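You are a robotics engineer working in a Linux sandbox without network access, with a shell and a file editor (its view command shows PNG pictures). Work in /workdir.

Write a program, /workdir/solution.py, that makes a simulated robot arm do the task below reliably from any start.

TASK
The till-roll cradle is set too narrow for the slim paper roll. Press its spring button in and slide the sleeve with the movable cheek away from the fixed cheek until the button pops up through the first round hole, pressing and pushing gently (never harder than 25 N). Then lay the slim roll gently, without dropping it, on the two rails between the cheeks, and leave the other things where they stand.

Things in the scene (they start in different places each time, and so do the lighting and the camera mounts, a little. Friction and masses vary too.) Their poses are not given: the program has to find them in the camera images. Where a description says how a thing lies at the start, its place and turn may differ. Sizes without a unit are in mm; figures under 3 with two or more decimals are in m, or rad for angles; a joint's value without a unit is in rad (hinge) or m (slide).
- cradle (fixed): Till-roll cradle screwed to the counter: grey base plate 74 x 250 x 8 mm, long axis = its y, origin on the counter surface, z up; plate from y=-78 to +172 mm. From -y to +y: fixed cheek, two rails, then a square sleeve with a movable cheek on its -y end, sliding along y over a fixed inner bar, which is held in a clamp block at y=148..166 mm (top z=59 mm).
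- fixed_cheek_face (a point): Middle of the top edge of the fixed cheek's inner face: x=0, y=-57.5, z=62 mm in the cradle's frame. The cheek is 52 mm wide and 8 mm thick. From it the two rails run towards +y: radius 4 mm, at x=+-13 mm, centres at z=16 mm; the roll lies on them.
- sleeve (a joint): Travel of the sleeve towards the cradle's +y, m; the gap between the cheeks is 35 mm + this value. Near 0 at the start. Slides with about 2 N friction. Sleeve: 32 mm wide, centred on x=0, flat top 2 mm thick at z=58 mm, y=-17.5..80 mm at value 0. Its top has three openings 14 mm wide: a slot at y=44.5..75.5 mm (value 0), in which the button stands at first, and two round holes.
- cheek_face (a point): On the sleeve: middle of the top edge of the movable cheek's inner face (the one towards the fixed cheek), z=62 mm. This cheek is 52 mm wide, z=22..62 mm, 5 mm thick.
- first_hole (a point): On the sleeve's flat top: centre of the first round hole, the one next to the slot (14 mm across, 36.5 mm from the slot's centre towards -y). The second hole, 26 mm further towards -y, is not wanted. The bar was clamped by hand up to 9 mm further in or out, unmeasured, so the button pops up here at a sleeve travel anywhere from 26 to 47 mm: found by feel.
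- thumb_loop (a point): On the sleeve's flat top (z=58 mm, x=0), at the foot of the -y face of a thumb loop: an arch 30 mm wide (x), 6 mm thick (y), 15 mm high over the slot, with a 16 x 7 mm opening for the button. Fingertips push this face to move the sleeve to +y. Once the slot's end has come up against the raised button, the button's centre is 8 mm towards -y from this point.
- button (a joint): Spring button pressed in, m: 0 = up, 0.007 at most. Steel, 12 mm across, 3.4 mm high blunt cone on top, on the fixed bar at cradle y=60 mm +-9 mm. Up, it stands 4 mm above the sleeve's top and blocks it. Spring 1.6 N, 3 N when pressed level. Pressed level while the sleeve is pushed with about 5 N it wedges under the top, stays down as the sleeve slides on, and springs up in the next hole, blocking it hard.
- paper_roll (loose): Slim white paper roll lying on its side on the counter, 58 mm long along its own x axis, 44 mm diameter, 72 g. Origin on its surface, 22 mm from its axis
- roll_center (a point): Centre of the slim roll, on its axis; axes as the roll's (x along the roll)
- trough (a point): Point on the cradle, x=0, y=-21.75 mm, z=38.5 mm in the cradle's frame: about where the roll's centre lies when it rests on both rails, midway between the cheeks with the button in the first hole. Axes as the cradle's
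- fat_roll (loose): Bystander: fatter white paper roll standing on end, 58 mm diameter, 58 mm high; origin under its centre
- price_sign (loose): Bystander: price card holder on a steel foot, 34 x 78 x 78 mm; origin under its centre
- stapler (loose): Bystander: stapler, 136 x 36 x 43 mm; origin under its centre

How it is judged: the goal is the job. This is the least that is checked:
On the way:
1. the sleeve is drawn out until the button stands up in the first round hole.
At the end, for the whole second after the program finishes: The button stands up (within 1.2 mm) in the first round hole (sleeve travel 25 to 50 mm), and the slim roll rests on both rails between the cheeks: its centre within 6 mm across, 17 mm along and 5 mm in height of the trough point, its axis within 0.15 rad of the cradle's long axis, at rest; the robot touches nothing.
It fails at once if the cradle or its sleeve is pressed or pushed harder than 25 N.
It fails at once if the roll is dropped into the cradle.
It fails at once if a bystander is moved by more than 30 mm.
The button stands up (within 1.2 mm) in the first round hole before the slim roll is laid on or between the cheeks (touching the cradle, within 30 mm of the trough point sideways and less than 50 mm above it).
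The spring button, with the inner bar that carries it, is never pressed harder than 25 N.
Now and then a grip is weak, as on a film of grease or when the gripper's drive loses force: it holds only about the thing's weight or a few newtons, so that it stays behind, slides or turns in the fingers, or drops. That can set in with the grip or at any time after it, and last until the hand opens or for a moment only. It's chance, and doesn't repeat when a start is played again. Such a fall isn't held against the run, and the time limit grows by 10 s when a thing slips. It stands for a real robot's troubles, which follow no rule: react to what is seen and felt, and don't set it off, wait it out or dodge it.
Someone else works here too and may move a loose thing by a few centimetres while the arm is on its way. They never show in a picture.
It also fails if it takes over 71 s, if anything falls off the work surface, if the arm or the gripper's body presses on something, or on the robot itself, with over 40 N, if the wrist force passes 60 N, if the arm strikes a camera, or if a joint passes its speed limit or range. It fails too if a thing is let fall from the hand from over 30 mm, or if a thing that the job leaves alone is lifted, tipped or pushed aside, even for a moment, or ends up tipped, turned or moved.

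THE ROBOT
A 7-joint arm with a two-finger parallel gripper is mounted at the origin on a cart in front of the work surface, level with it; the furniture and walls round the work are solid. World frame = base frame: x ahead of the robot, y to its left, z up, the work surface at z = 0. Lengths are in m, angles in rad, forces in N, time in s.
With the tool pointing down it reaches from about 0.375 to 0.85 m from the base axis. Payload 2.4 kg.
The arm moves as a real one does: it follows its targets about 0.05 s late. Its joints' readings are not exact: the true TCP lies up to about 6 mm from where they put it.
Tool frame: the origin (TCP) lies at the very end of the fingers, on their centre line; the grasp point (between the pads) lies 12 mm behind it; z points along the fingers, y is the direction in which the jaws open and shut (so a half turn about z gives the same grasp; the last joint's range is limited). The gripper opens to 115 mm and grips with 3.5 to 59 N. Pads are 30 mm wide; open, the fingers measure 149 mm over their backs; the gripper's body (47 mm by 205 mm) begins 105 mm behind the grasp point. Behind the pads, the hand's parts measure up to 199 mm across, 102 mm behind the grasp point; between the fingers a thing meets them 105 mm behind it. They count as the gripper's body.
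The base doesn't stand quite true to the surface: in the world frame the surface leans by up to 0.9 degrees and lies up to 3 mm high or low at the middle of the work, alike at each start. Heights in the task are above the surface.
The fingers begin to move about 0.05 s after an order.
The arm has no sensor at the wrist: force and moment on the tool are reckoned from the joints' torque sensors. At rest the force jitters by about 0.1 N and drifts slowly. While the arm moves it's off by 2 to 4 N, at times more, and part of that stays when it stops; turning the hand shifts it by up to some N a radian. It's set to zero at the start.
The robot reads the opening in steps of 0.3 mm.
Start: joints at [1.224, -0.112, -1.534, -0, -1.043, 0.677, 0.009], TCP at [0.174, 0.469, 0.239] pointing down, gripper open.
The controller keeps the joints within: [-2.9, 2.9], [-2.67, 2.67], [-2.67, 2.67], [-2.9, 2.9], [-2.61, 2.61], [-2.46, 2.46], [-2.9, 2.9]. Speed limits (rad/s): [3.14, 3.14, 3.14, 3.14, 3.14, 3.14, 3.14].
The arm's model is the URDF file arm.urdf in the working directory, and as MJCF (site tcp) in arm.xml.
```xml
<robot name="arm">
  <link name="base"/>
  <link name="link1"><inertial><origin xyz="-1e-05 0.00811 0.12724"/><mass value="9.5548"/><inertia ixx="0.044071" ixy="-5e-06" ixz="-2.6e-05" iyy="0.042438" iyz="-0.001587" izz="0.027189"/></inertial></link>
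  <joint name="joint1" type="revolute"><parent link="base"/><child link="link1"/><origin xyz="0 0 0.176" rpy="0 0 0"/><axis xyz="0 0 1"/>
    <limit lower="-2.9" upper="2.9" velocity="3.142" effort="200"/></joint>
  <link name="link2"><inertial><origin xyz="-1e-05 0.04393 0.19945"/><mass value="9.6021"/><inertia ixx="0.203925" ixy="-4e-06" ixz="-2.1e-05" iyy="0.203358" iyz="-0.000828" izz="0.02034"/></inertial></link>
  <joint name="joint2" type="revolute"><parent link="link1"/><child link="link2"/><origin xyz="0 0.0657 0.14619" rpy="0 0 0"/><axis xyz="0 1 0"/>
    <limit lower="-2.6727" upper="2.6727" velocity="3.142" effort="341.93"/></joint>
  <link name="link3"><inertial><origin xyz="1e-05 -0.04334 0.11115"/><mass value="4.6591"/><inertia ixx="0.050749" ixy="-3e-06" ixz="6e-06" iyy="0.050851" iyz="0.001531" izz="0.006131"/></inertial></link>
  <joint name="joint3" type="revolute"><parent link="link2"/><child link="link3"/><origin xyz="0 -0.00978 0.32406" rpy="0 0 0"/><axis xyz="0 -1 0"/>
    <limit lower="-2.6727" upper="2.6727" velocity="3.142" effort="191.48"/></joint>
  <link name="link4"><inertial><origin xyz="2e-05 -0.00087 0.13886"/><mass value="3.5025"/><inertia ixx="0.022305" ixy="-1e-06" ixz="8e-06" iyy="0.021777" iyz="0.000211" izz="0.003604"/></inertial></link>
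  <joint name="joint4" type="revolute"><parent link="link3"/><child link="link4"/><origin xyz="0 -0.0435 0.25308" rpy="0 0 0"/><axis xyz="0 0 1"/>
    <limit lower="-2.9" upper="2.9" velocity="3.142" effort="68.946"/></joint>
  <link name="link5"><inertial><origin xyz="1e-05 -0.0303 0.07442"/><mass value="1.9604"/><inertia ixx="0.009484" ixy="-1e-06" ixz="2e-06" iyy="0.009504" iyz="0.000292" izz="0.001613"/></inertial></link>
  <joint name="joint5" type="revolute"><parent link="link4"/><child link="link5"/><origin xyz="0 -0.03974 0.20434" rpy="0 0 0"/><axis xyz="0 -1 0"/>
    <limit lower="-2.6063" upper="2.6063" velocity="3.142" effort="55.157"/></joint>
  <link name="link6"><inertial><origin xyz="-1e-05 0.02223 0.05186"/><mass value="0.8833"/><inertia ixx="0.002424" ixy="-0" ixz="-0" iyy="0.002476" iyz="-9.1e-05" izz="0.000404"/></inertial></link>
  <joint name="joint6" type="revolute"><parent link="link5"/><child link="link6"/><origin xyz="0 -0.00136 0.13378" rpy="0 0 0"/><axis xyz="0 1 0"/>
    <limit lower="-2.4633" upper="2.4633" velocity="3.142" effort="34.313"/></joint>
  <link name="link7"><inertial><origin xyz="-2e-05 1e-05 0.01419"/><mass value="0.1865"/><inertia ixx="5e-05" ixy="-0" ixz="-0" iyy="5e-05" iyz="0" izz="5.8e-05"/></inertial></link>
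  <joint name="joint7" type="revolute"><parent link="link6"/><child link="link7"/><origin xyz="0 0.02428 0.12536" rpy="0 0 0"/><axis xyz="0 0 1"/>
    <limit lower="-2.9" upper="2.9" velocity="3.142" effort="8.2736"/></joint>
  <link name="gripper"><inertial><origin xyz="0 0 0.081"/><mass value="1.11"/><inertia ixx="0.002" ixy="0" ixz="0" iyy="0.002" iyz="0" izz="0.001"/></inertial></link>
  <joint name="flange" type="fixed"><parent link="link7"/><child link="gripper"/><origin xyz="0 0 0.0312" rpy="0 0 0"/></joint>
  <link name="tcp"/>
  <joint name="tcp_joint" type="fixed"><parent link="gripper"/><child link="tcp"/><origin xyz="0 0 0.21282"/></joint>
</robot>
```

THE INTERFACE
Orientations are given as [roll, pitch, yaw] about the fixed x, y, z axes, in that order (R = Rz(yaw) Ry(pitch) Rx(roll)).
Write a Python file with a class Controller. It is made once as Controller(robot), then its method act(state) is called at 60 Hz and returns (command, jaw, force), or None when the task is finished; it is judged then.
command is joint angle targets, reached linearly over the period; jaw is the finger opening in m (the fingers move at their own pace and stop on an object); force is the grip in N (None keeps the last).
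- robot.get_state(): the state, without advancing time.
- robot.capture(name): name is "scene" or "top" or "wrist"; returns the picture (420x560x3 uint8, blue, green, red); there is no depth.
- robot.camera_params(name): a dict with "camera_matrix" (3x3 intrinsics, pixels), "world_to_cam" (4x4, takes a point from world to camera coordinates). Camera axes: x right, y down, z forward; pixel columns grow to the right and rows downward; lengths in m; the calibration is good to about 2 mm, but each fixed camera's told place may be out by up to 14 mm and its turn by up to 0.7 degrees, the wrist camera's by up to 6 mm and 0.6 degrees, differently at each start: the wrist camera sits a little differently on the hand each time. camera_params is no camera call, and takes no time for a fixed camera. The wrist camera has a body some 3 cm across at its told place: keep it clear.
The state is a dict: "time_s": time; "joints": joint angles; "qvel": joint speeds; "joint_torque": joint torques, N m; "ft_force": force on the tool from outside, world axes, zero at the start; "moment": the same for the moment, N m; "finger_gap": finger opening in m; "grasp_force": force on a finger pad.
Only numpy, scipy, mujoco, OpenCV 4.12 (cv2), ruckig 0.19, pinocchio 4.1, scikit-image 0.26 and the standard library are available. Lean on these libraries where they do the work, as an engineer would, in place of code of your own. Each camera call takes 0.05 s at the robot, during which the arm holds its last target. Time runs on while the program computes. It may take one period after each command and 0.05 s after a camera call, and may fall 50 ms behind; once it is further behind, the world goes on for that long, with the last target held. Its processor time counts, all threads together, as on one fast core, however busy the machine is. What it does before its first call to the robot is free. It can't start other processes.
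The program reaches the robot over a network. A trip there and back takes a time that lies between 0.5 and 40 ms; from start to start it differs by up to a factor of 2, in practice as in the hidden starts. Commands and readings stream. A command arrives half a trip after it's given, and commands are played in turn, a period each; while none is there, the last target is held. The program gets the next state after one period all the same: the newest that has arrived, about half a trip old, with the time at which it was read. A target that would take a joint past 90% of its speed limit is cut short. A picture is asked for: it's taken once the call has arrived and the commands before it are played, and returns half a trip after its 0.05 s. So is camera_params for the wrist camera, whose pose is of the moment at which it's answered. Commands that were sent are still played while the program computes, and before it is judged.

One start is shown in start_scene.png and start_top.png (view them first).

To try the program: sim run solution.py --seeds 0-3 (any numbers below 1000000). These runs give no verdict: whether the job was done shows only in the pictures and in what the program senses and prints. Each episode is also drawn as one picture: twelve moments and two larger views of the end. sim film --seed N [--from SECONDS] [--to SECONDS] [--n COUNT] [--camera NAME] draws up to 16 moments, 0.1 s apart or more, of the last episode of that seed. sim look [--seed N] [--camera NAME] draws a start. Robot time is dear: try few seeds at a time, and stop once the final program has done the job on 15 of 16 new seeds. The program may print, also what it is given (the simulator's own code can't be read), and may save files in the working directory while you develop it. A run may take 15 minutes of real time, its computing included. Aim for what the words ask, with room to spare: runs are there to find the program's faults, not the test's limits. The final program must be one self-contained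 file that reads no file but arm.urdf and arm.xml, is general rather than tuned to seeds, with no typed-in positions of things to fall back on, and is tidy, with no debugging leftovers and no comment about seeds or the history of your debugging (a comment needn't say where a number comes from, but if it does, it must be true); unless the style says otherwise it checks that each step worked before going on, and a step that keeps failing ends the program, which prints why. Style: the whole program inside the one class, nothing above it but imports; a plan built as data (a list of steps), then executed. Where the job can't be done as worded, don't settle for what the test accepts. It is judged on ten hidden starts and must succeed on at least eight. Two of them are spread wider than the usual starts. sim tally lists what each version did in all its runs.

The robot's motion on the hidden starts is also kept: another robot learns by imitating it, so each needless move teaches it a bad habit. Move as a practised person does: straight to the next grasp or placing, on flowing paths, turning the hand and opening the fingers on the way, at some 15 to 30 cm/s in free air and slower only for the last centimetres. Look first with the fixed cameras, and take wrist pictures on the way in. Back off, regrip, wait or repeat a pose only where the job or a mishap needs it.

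View /workdir/start_scene.png

View /workdir/start_top.png

```bash
cd /workdir; ls -la; cat arm.xml; sim --help; nproc; python3 -V
```

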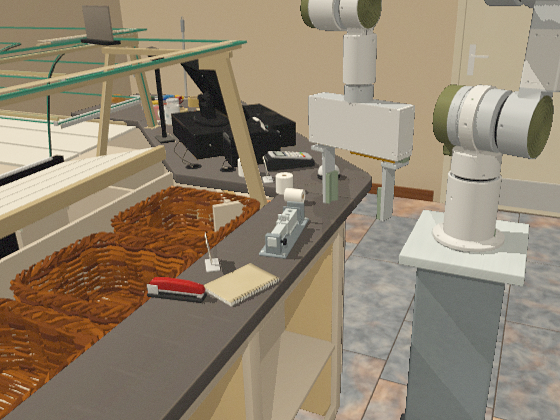

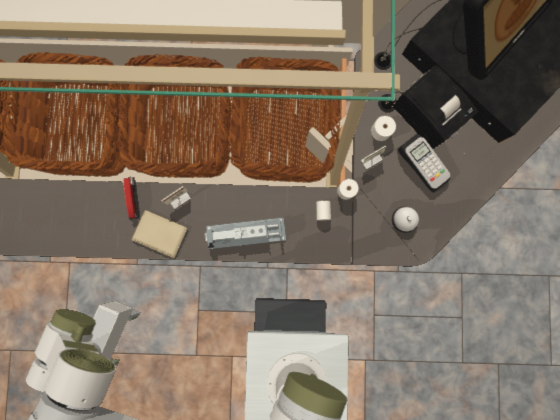

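```text
total 704
drwxr-xr-x  3 agent agent   4096 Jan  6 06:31 .
drwxr-xr-x 23 root  root    4096 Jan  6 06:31 ..
-rw-r--r--  1 agent agent   3492 Jan  1  1970 arm.urdf
-rw-r--r--  1 agent agent   2429 Jan  1  1970 arm.xml
drwxr-xr-x  2 agent agent   4096 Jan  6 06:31 pics
-rw-r--r--  1 agent agent 398210 Jan  1  1970 start_scene.png
-rw-r--r--  1 agent agent 296839 Jan  1  1970 start_top.png
<mujoco model="arm">
  <compiler angle="radian" eulerseq="XYZ"/>
  <worldbody>
    <body name="link1" pos="0 0 0.176" euler="0 0 0">
      <joint name="joint1" axis="0 0 1" range="-2.9 2.9" armature="3.41"/>
      <inertial pos="-1e-05 0.00811 0.12724" mass="9.5548" fullinertia="0.044071 0.042438 0.027189 -5e-06 -2.6e-05 -0.001587"/>
      <body name="link2" pos="0 0.0657 0.14619" euler="0 0 0">
        <joint name="joint2" axis="0 1 0" range="-2.6727 2.6727" armature="8.64"/>
        <inertial pos="-1e-05 0.04393 0.19945" mass="9.6021" fullinertia="0.203925 0.203358 0.02034 -4e-06 -2.1e-05 -0.000828"/>
        <body name="link3" pos="0 -0.00978 0.32406" euler="0 0 0">
          <joint name="joint3" axis="0 -1 0" range="-2.6727 2.6727" armature="3.05"/>
          <inertial pos="1e-05 -0.04334 0.11115" mass="4.6591" fullinertia="0.050749 0.050851 0.006131 -3e-06 6e-06 0.001531"/>
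          <body name="link4" pos="0 -0.0435 0.25308" euler="0 0 0">
            <joint name="joint4" axis="0 0 1" range="-2.9 2.9" armature="0.569"/>
            <inertial pos="2e-05 -0.00087 0.13886" mass="3.5025" fullinertia="0.022305 0.021777 0.003604 -1e-06 8e-06 0.000211"/>
            <body name="link5" pos="0 -0.03974 0.20434" euler="0 0 0">
              <joint name="joint5" axis="0 -1 0" range="-2.6063 2.6063" armature="0.381"/>
              <inertial pos="1e-05 -0.0303 0.07442" mass="1.9604" fullinertia="0.009484 0.009504 0.001613 -1e-06 2e-06 0.000292"/>
              <body name="link6" pos="0 -0.00136 0.13378" euler="0 0 0">
                <joint name="joint6" axis="0 1 0" range="-2.4633 2.4633" armature="0.202"/>
                <inertial pos="-1e-05 0.02223 0.05186" mass="0.8833" fullinertia="0.002424 0.002476 0.000404 -0 -0 -9.1e-05"/>
                <body name="link7" pos="0 0.02428 0.12536" euler="0 0 0">
                  <joint name="joint7" axis="0 0 1" range="-2.9 2.9" armature="0.0206"/>
                  <inertial pos="-2e-05 1e-05 0.01419" mass="0.1865" fullinertia="5e-05 5e-05 5.8e-05 -0 -0 0"/>
                  <body name="gripper" pos="0 0 0.0312" euler="0 0 0">
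                    <inertial pos="0 0 0.081" mass="1.11" diaginertia="0.002 0.002 0.001"/>
                    <site name="tcp" pos="0 0 0.21282"/>
                  </body>
                </body>
              </body>
            </body>
          </body>
        </body>
      </body>
    </body>
  </worldbody>
</mujoco>usage: sim [-h] {run,look,film,tally} ...

positional arguments:
  {run,look,film,tally}

options:
  -h, --help            show this help message and exit
4
Python 3.13.15
```

```bash
cd /workdir; sim run --help; sim look --help; sim film --help; ls pics; for s in 0 1 2 3 4 5; do sim look --seed $s --camera top; done; sim look --seed 0 --camera wrist; sim look --seed 0
```

```text
usage: sim run [-h] [--seeds SEEDS] [--film] program

positional arguments:
  program

options:
  -h, --help     show this help message and exit
  --seeds SEEDS
  --film
usage: sim look [-h] [--seed SEED] [--camera CAMERA]

options:
  -h, --help       show this help message and exit
  --seed SEED
  --camera CAMERA
usage: sim film [-h] [--seed SEED] [--from START] [--to STOP] [--n N]
                [--camera CAMERA]

options:
  -h, --help       show this help message and exit
  --seed SEED
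  --from START
  --to STOP
  --n N
  --camera CAMERA
picture: /workdir/pics/look_1.png
picture: /workdir/pics/look_2.png
picture: /workdir/pics/look_3.png
picture: /workdir/pics/look_4.png
picture: /workdir/pics/look_5.png
picture: /workdir/pics/look_6.png
picture: /workdir/pics/look_7.png
picture: /workdir/pics/look_8.png
```

```bash
cd /workdir; python3 -c "
import cv2,numpy as np
I=[cv2.imread(f'pics/look_{i}.png') for i in range(1,9)]
print([i.shape for i in I])
cv2.imwrite('m.png',np.vstack([np.hstack(I[0:3]),np.hstack(I[3:6])]))
"
```

View /workdir/m.png

View /workdir/pics/look_7.png

View /workdir/pics/look_8.png

```text
[(420, 560, 3), (420, 560, 3), (420, 560, 3), (420, 560, 3), (420, 560, 3), (420, 560, 3), (420, 560, 3), (420, 560, 3)]
```

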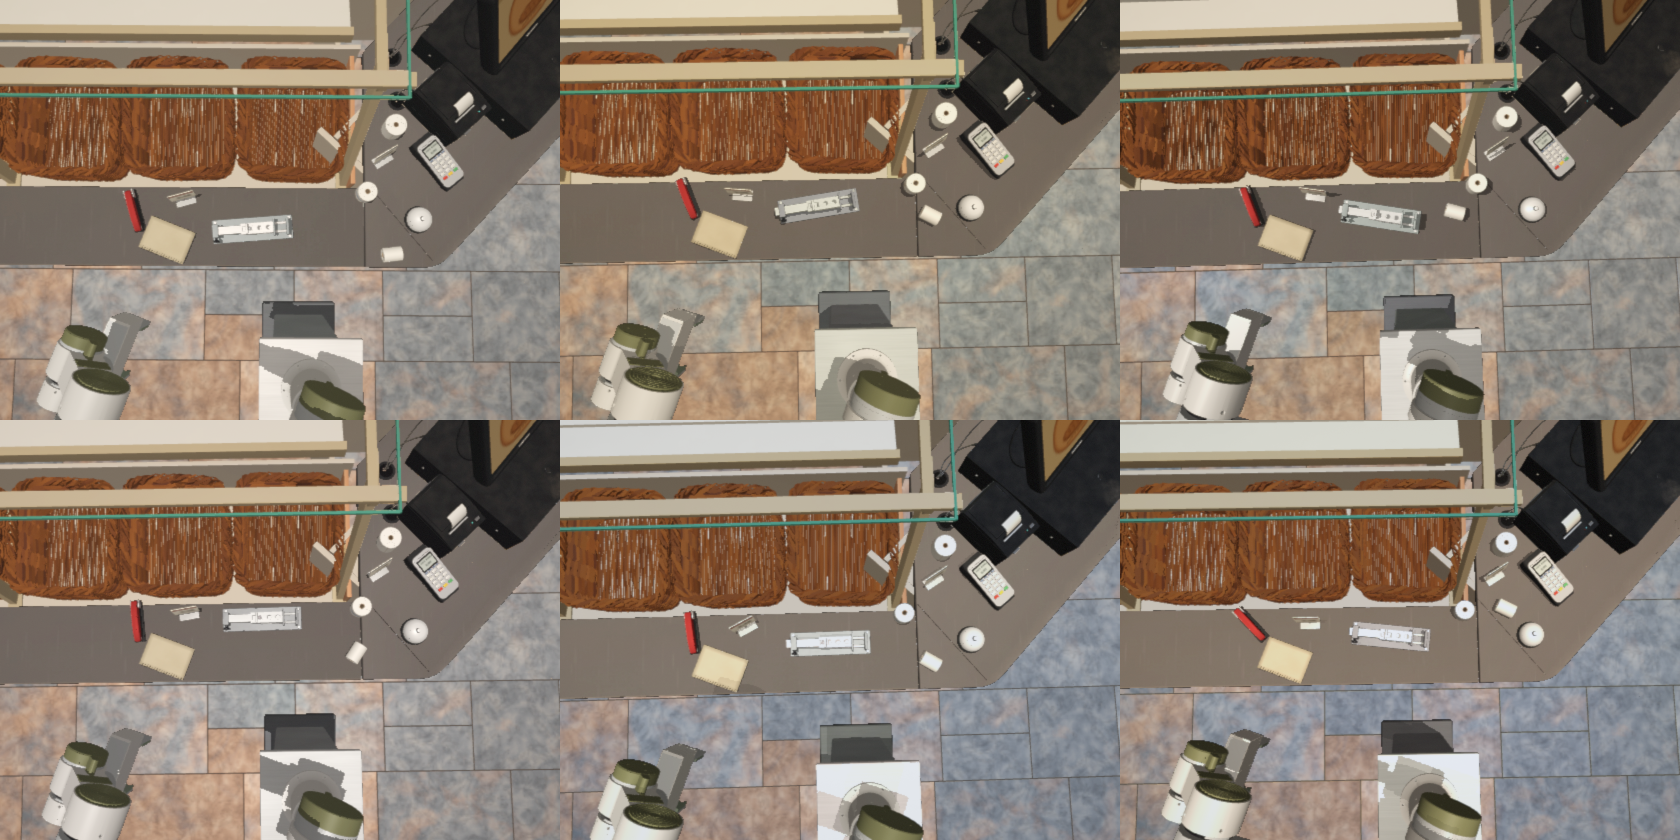

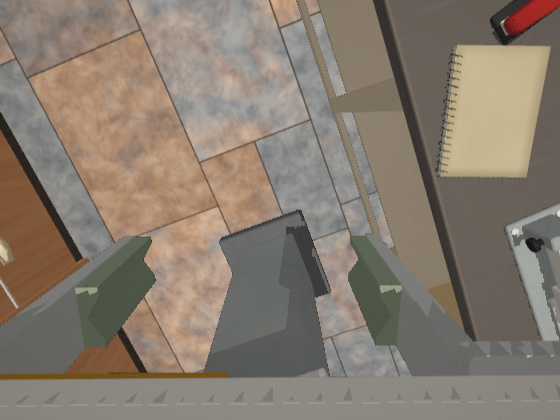

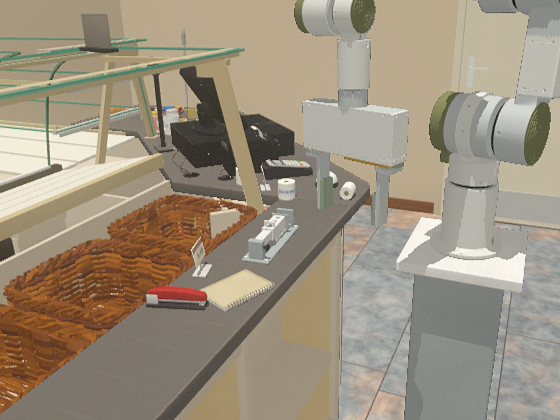

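```bash
cd /workdir; mkdir -p dev data; cat > dev/probe0.py <<'E'
import numpy as np, pickle, time, os
class Controller:
    def __init__(s, robot):
        s.r=robot
    def act(s, st):
        d={'st':st}
        for n in ('top','scene','wrist'):
            d[n]=(s.r.capture(n), s.r.camera_params(n))
            print(n, d[n][1], s.r.get_state()['time_s'])
        print(st)
        k=len([f for f in os.listdir('data') if f.startswith('p0_')])
        pickle.dump(d,open(f'data/p0_{time.time_ns()}.pkl','wb'))
        return None
E
sim run dev/probe0.py --seeds 0; ls data
```

```text
seed 0: ran (1.6 s)
  peaks (forces smoothed over 0.04 s; joint_speed as a share of its limit): {'wrist_N': 1.22, 'joint_speed': 0.01}
  printed:
    top {'camera_matrix': array([[437.9518916 ,   0.        , 278.35001673],
           [  0.        , 437.9518916 , 213.4670045 ],
           [  0.        ,   0.        ,   1.        ]]), 'world_to_cam': array([[-0.00302097, -0.99998495,  0.00458064,  0.104191  ],
           [-0.9963248 ,  0.00261773, -0.0856157 ,  0.5406427 ],
           [ 0.08560242, -0.00482245, -0.99631771,  1.33847158],
           [ 0.        ,  0.        ,  0.        ,  1.        ]])} 0.075
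    scene {'camera_matrix': array([[543.27682101,   0.        , 281.41964369],
           [  0.        , 543.27682101, 206.8073721 ],
           [  0.        ,   0.        ,   1.        ]]), 'world_to_cam': array([[-0.91056256, -0.41268709, -0.02377361,  0.4771514 ],
           [-0.13153332,  0.34378064, -0.92979237,  0.09225781],
           [ 0.39188622, -0.8435071 , -0.36731589,  1.45861505],
           [ 0.        ,  0.        ,  0.        ,  1.        ]])} 0.1583
    wrist {'camera_matrix': array([[347.14912149,   0.        , 281.53105516],
           [  0.        , 347.14912149, 205.03996442],
           [  0.        ,   0.        ,   1.        ]]), 'world_to_cam': array([[ 0.9372193 , -0.34873718,  0.00153601, -0.01951264],
           [-0.3362647 , -0.90251487,  0.26905941,  0.4411369 ],
           [-0.09244475, -0.25268417, -0.96312236,  0.56008156],
           [ 0.        ,  0.        ,  0.        ,  1.        ]])} 0.2833
    {'time_s': 0.0, 'joints': array([ 1.22379389e+00, -1.06733687e-01, -1.54420958e+00,  2.38836144e-04,
           -1.04539609e+00,  6.76772028e-01,  8.82186686e-03]), 'qvel': array([-0.00496586,  0.01823853, -0.02809184,  0.0034633 , -0.00810158,
            0.00864424,  0.00047455]), 'joint_torque': array([ 1.02344824e-01, -3.37092248e+01,  3.90929683e+01, -4.24857706e+00,
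            2.79939006e+00,  6.64584446e-02,  2.07525718e-02]), 'ft_force': array([0., 0., 0.]), 'moment': array([-0.00179746, -0.00116266, -0.00270366]), 'grasp_force': 0.0, 'finger_gap': 0.115354}
1 run
p0_1799217149525845176.pkl
```

```bash
cd /workdir; cat > dev/k.py <<'E'
import numpy as np, mujoco, pickle, glob, cv2
np.set_printoptions(precision=4,suppress=True,linewidth=150)
m=mujoco.MjModel.from_xml_path('arm.xml'); D=mujoco.MjData(m)
def fk(q):
    D.qpos[:]=q; mujoco.mj_kinematics(m,D); T=np.eye(4); T[:3,:3]=D.site_xmat[0].reshape(3,3); T[:3,3]=D.site_xpos[0]; return T
def back(cp,uv,z):
    C=np.linalg.inv(cp['world_to_cam']); d=C[:3,:3]@np.linalg.solve(cp['camera_matrix'],[*uv,1]); return C[:3,3]+d*(z-C[2,3])/d[2]
E
python3 -c "
import sys; sys.path.insert(0,'dev')
from k import *
d=pickle.load(open(glob.glob('data/p0*')[0],'rb'))
T=fk(d['st']['joints']); print(T)
print(np.linalg.inv(T)@np.linalg.inv(d['wrist'][1]['world_to_cam']))
for n in ('top','scene'): print(np.linalg.inv(d[n][1]['world_to_cam']))
cp=d['top'][1]
for n,uv,z in [('cr-',(292,226),.008),('cr+',(212,230),.008),('roll',(392,254),.022),('bell',(419,219),.03),('fat',(367,191),.058),('fat2',(396,125),.058),('edge',(300,266),0),('back',(300,187),0),('rail',(300,95),.35),('post',(355,185),0),('sign',(183,198),.03)]: print(n,back(cp,uv,z))
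cv2.imwrite('m.png',np.hstack([cv2.resize(d['top'][0][100:290,190:470],None,fx=4,fy=4,interpolation=cv2.INTER_CUBIC),cv2.resize(d['scene'][0][100:290,200:380],None,fx=4,fy=4,interpolation=cv2.INTER_CUBIC)]))
"
```

View /workdir/m.png

```text
[[-0.3483 -0.9374 -0.0064  0.172 ]
 [-0.9372  0.3483 -0.0169  0.4632]
 [ 0.0181  0.0001 -0.9998  0.2301]
 [ 0.      0.      0.      1.    ]]
[[ 0.0005  0.9678  0.2516 -0.078 ]
 [-1.      0.0009 -0.0014 -0.0192]
 [-0.0016 -0.2516  0.9678 -0.1921]
 [ 0.      0.      0.      1.    ]]
[[-0.003  -0.9963  0.0856  0.4244]
 [-1.      0.0026 -0.0048  0.1092]
 [ 0.0046 -0.0856 -0.9963  1.3794]
 [ 0.      0.      0.      1.    ]]
[[-0.9106 -0.1315  0.3919 -0.125 ]
 [-0.4127  0.3438 -0.8435  1.3955]
 [-0.0238 -0.9298 -0.3673  0.6329]
 [ 0.      0.      0.      1.    ]]
cr- [0.5027 0.0599 0.008 ]
cr+ [0.4908 0.3105 0.008 ]
roll [ 0.4144 -0.2481  0.022 ]
bell [ 0.522  -0.3324  0.03  ]
fat [ 0.6059 -0.1673  0.058 ]
fat2 [ 0.811 -0.261  0.058]
edge [0.3777 0.0353 0.    ]
back [0.6272 0.0335 0.    ]
rail [0.7999 0.0511 0.35  ]
post [ 0.6332 -0.1416  0.    ]
sign [0.5892 0.398  0.03  ]
```

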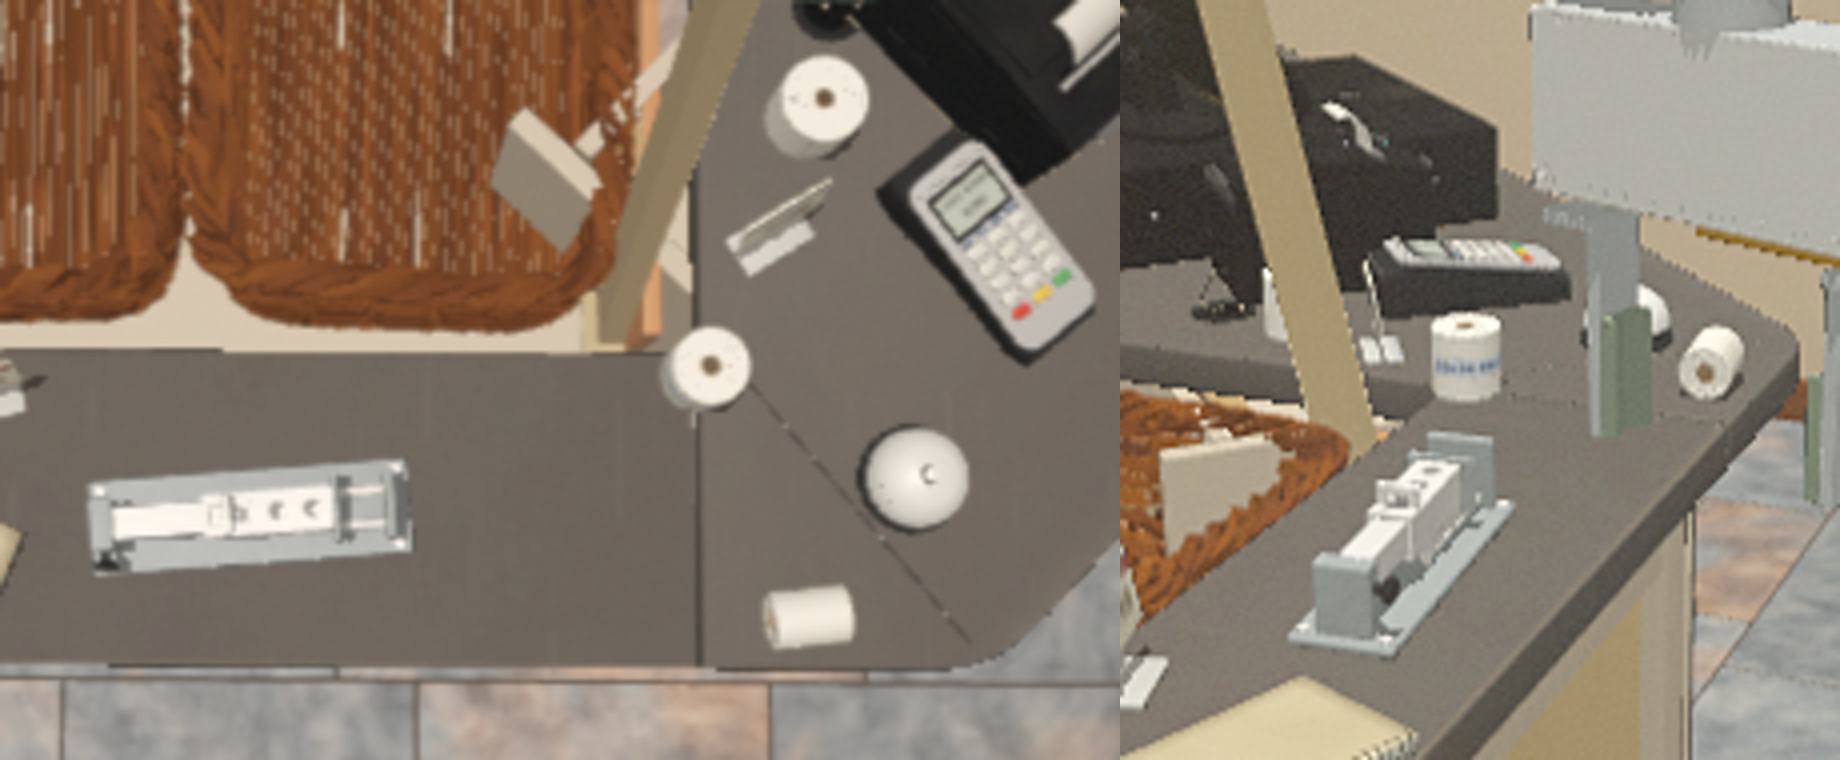

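```bash
cd /workdir; mkdir -p looks; time for s in $(seq 0 47); do f=$(sim look --seed $s --camera top | awk '{print $2}'); mv $f looks/top_$s.png; done; python3 -c "
import cv2,numpy as np
I=[cv2.imread(f'looks/top_{i}.png')[120:285,150:460] for i in range(48)]
cv2.imwrite('m.png',np.vstack([np.hstack(I[i*6:i*6+6]) for i in range(8)]))
"
```

View /workdir/m.png

```text

real	1m28.549s
user	0m1.522s
sys	0m0.374s
```

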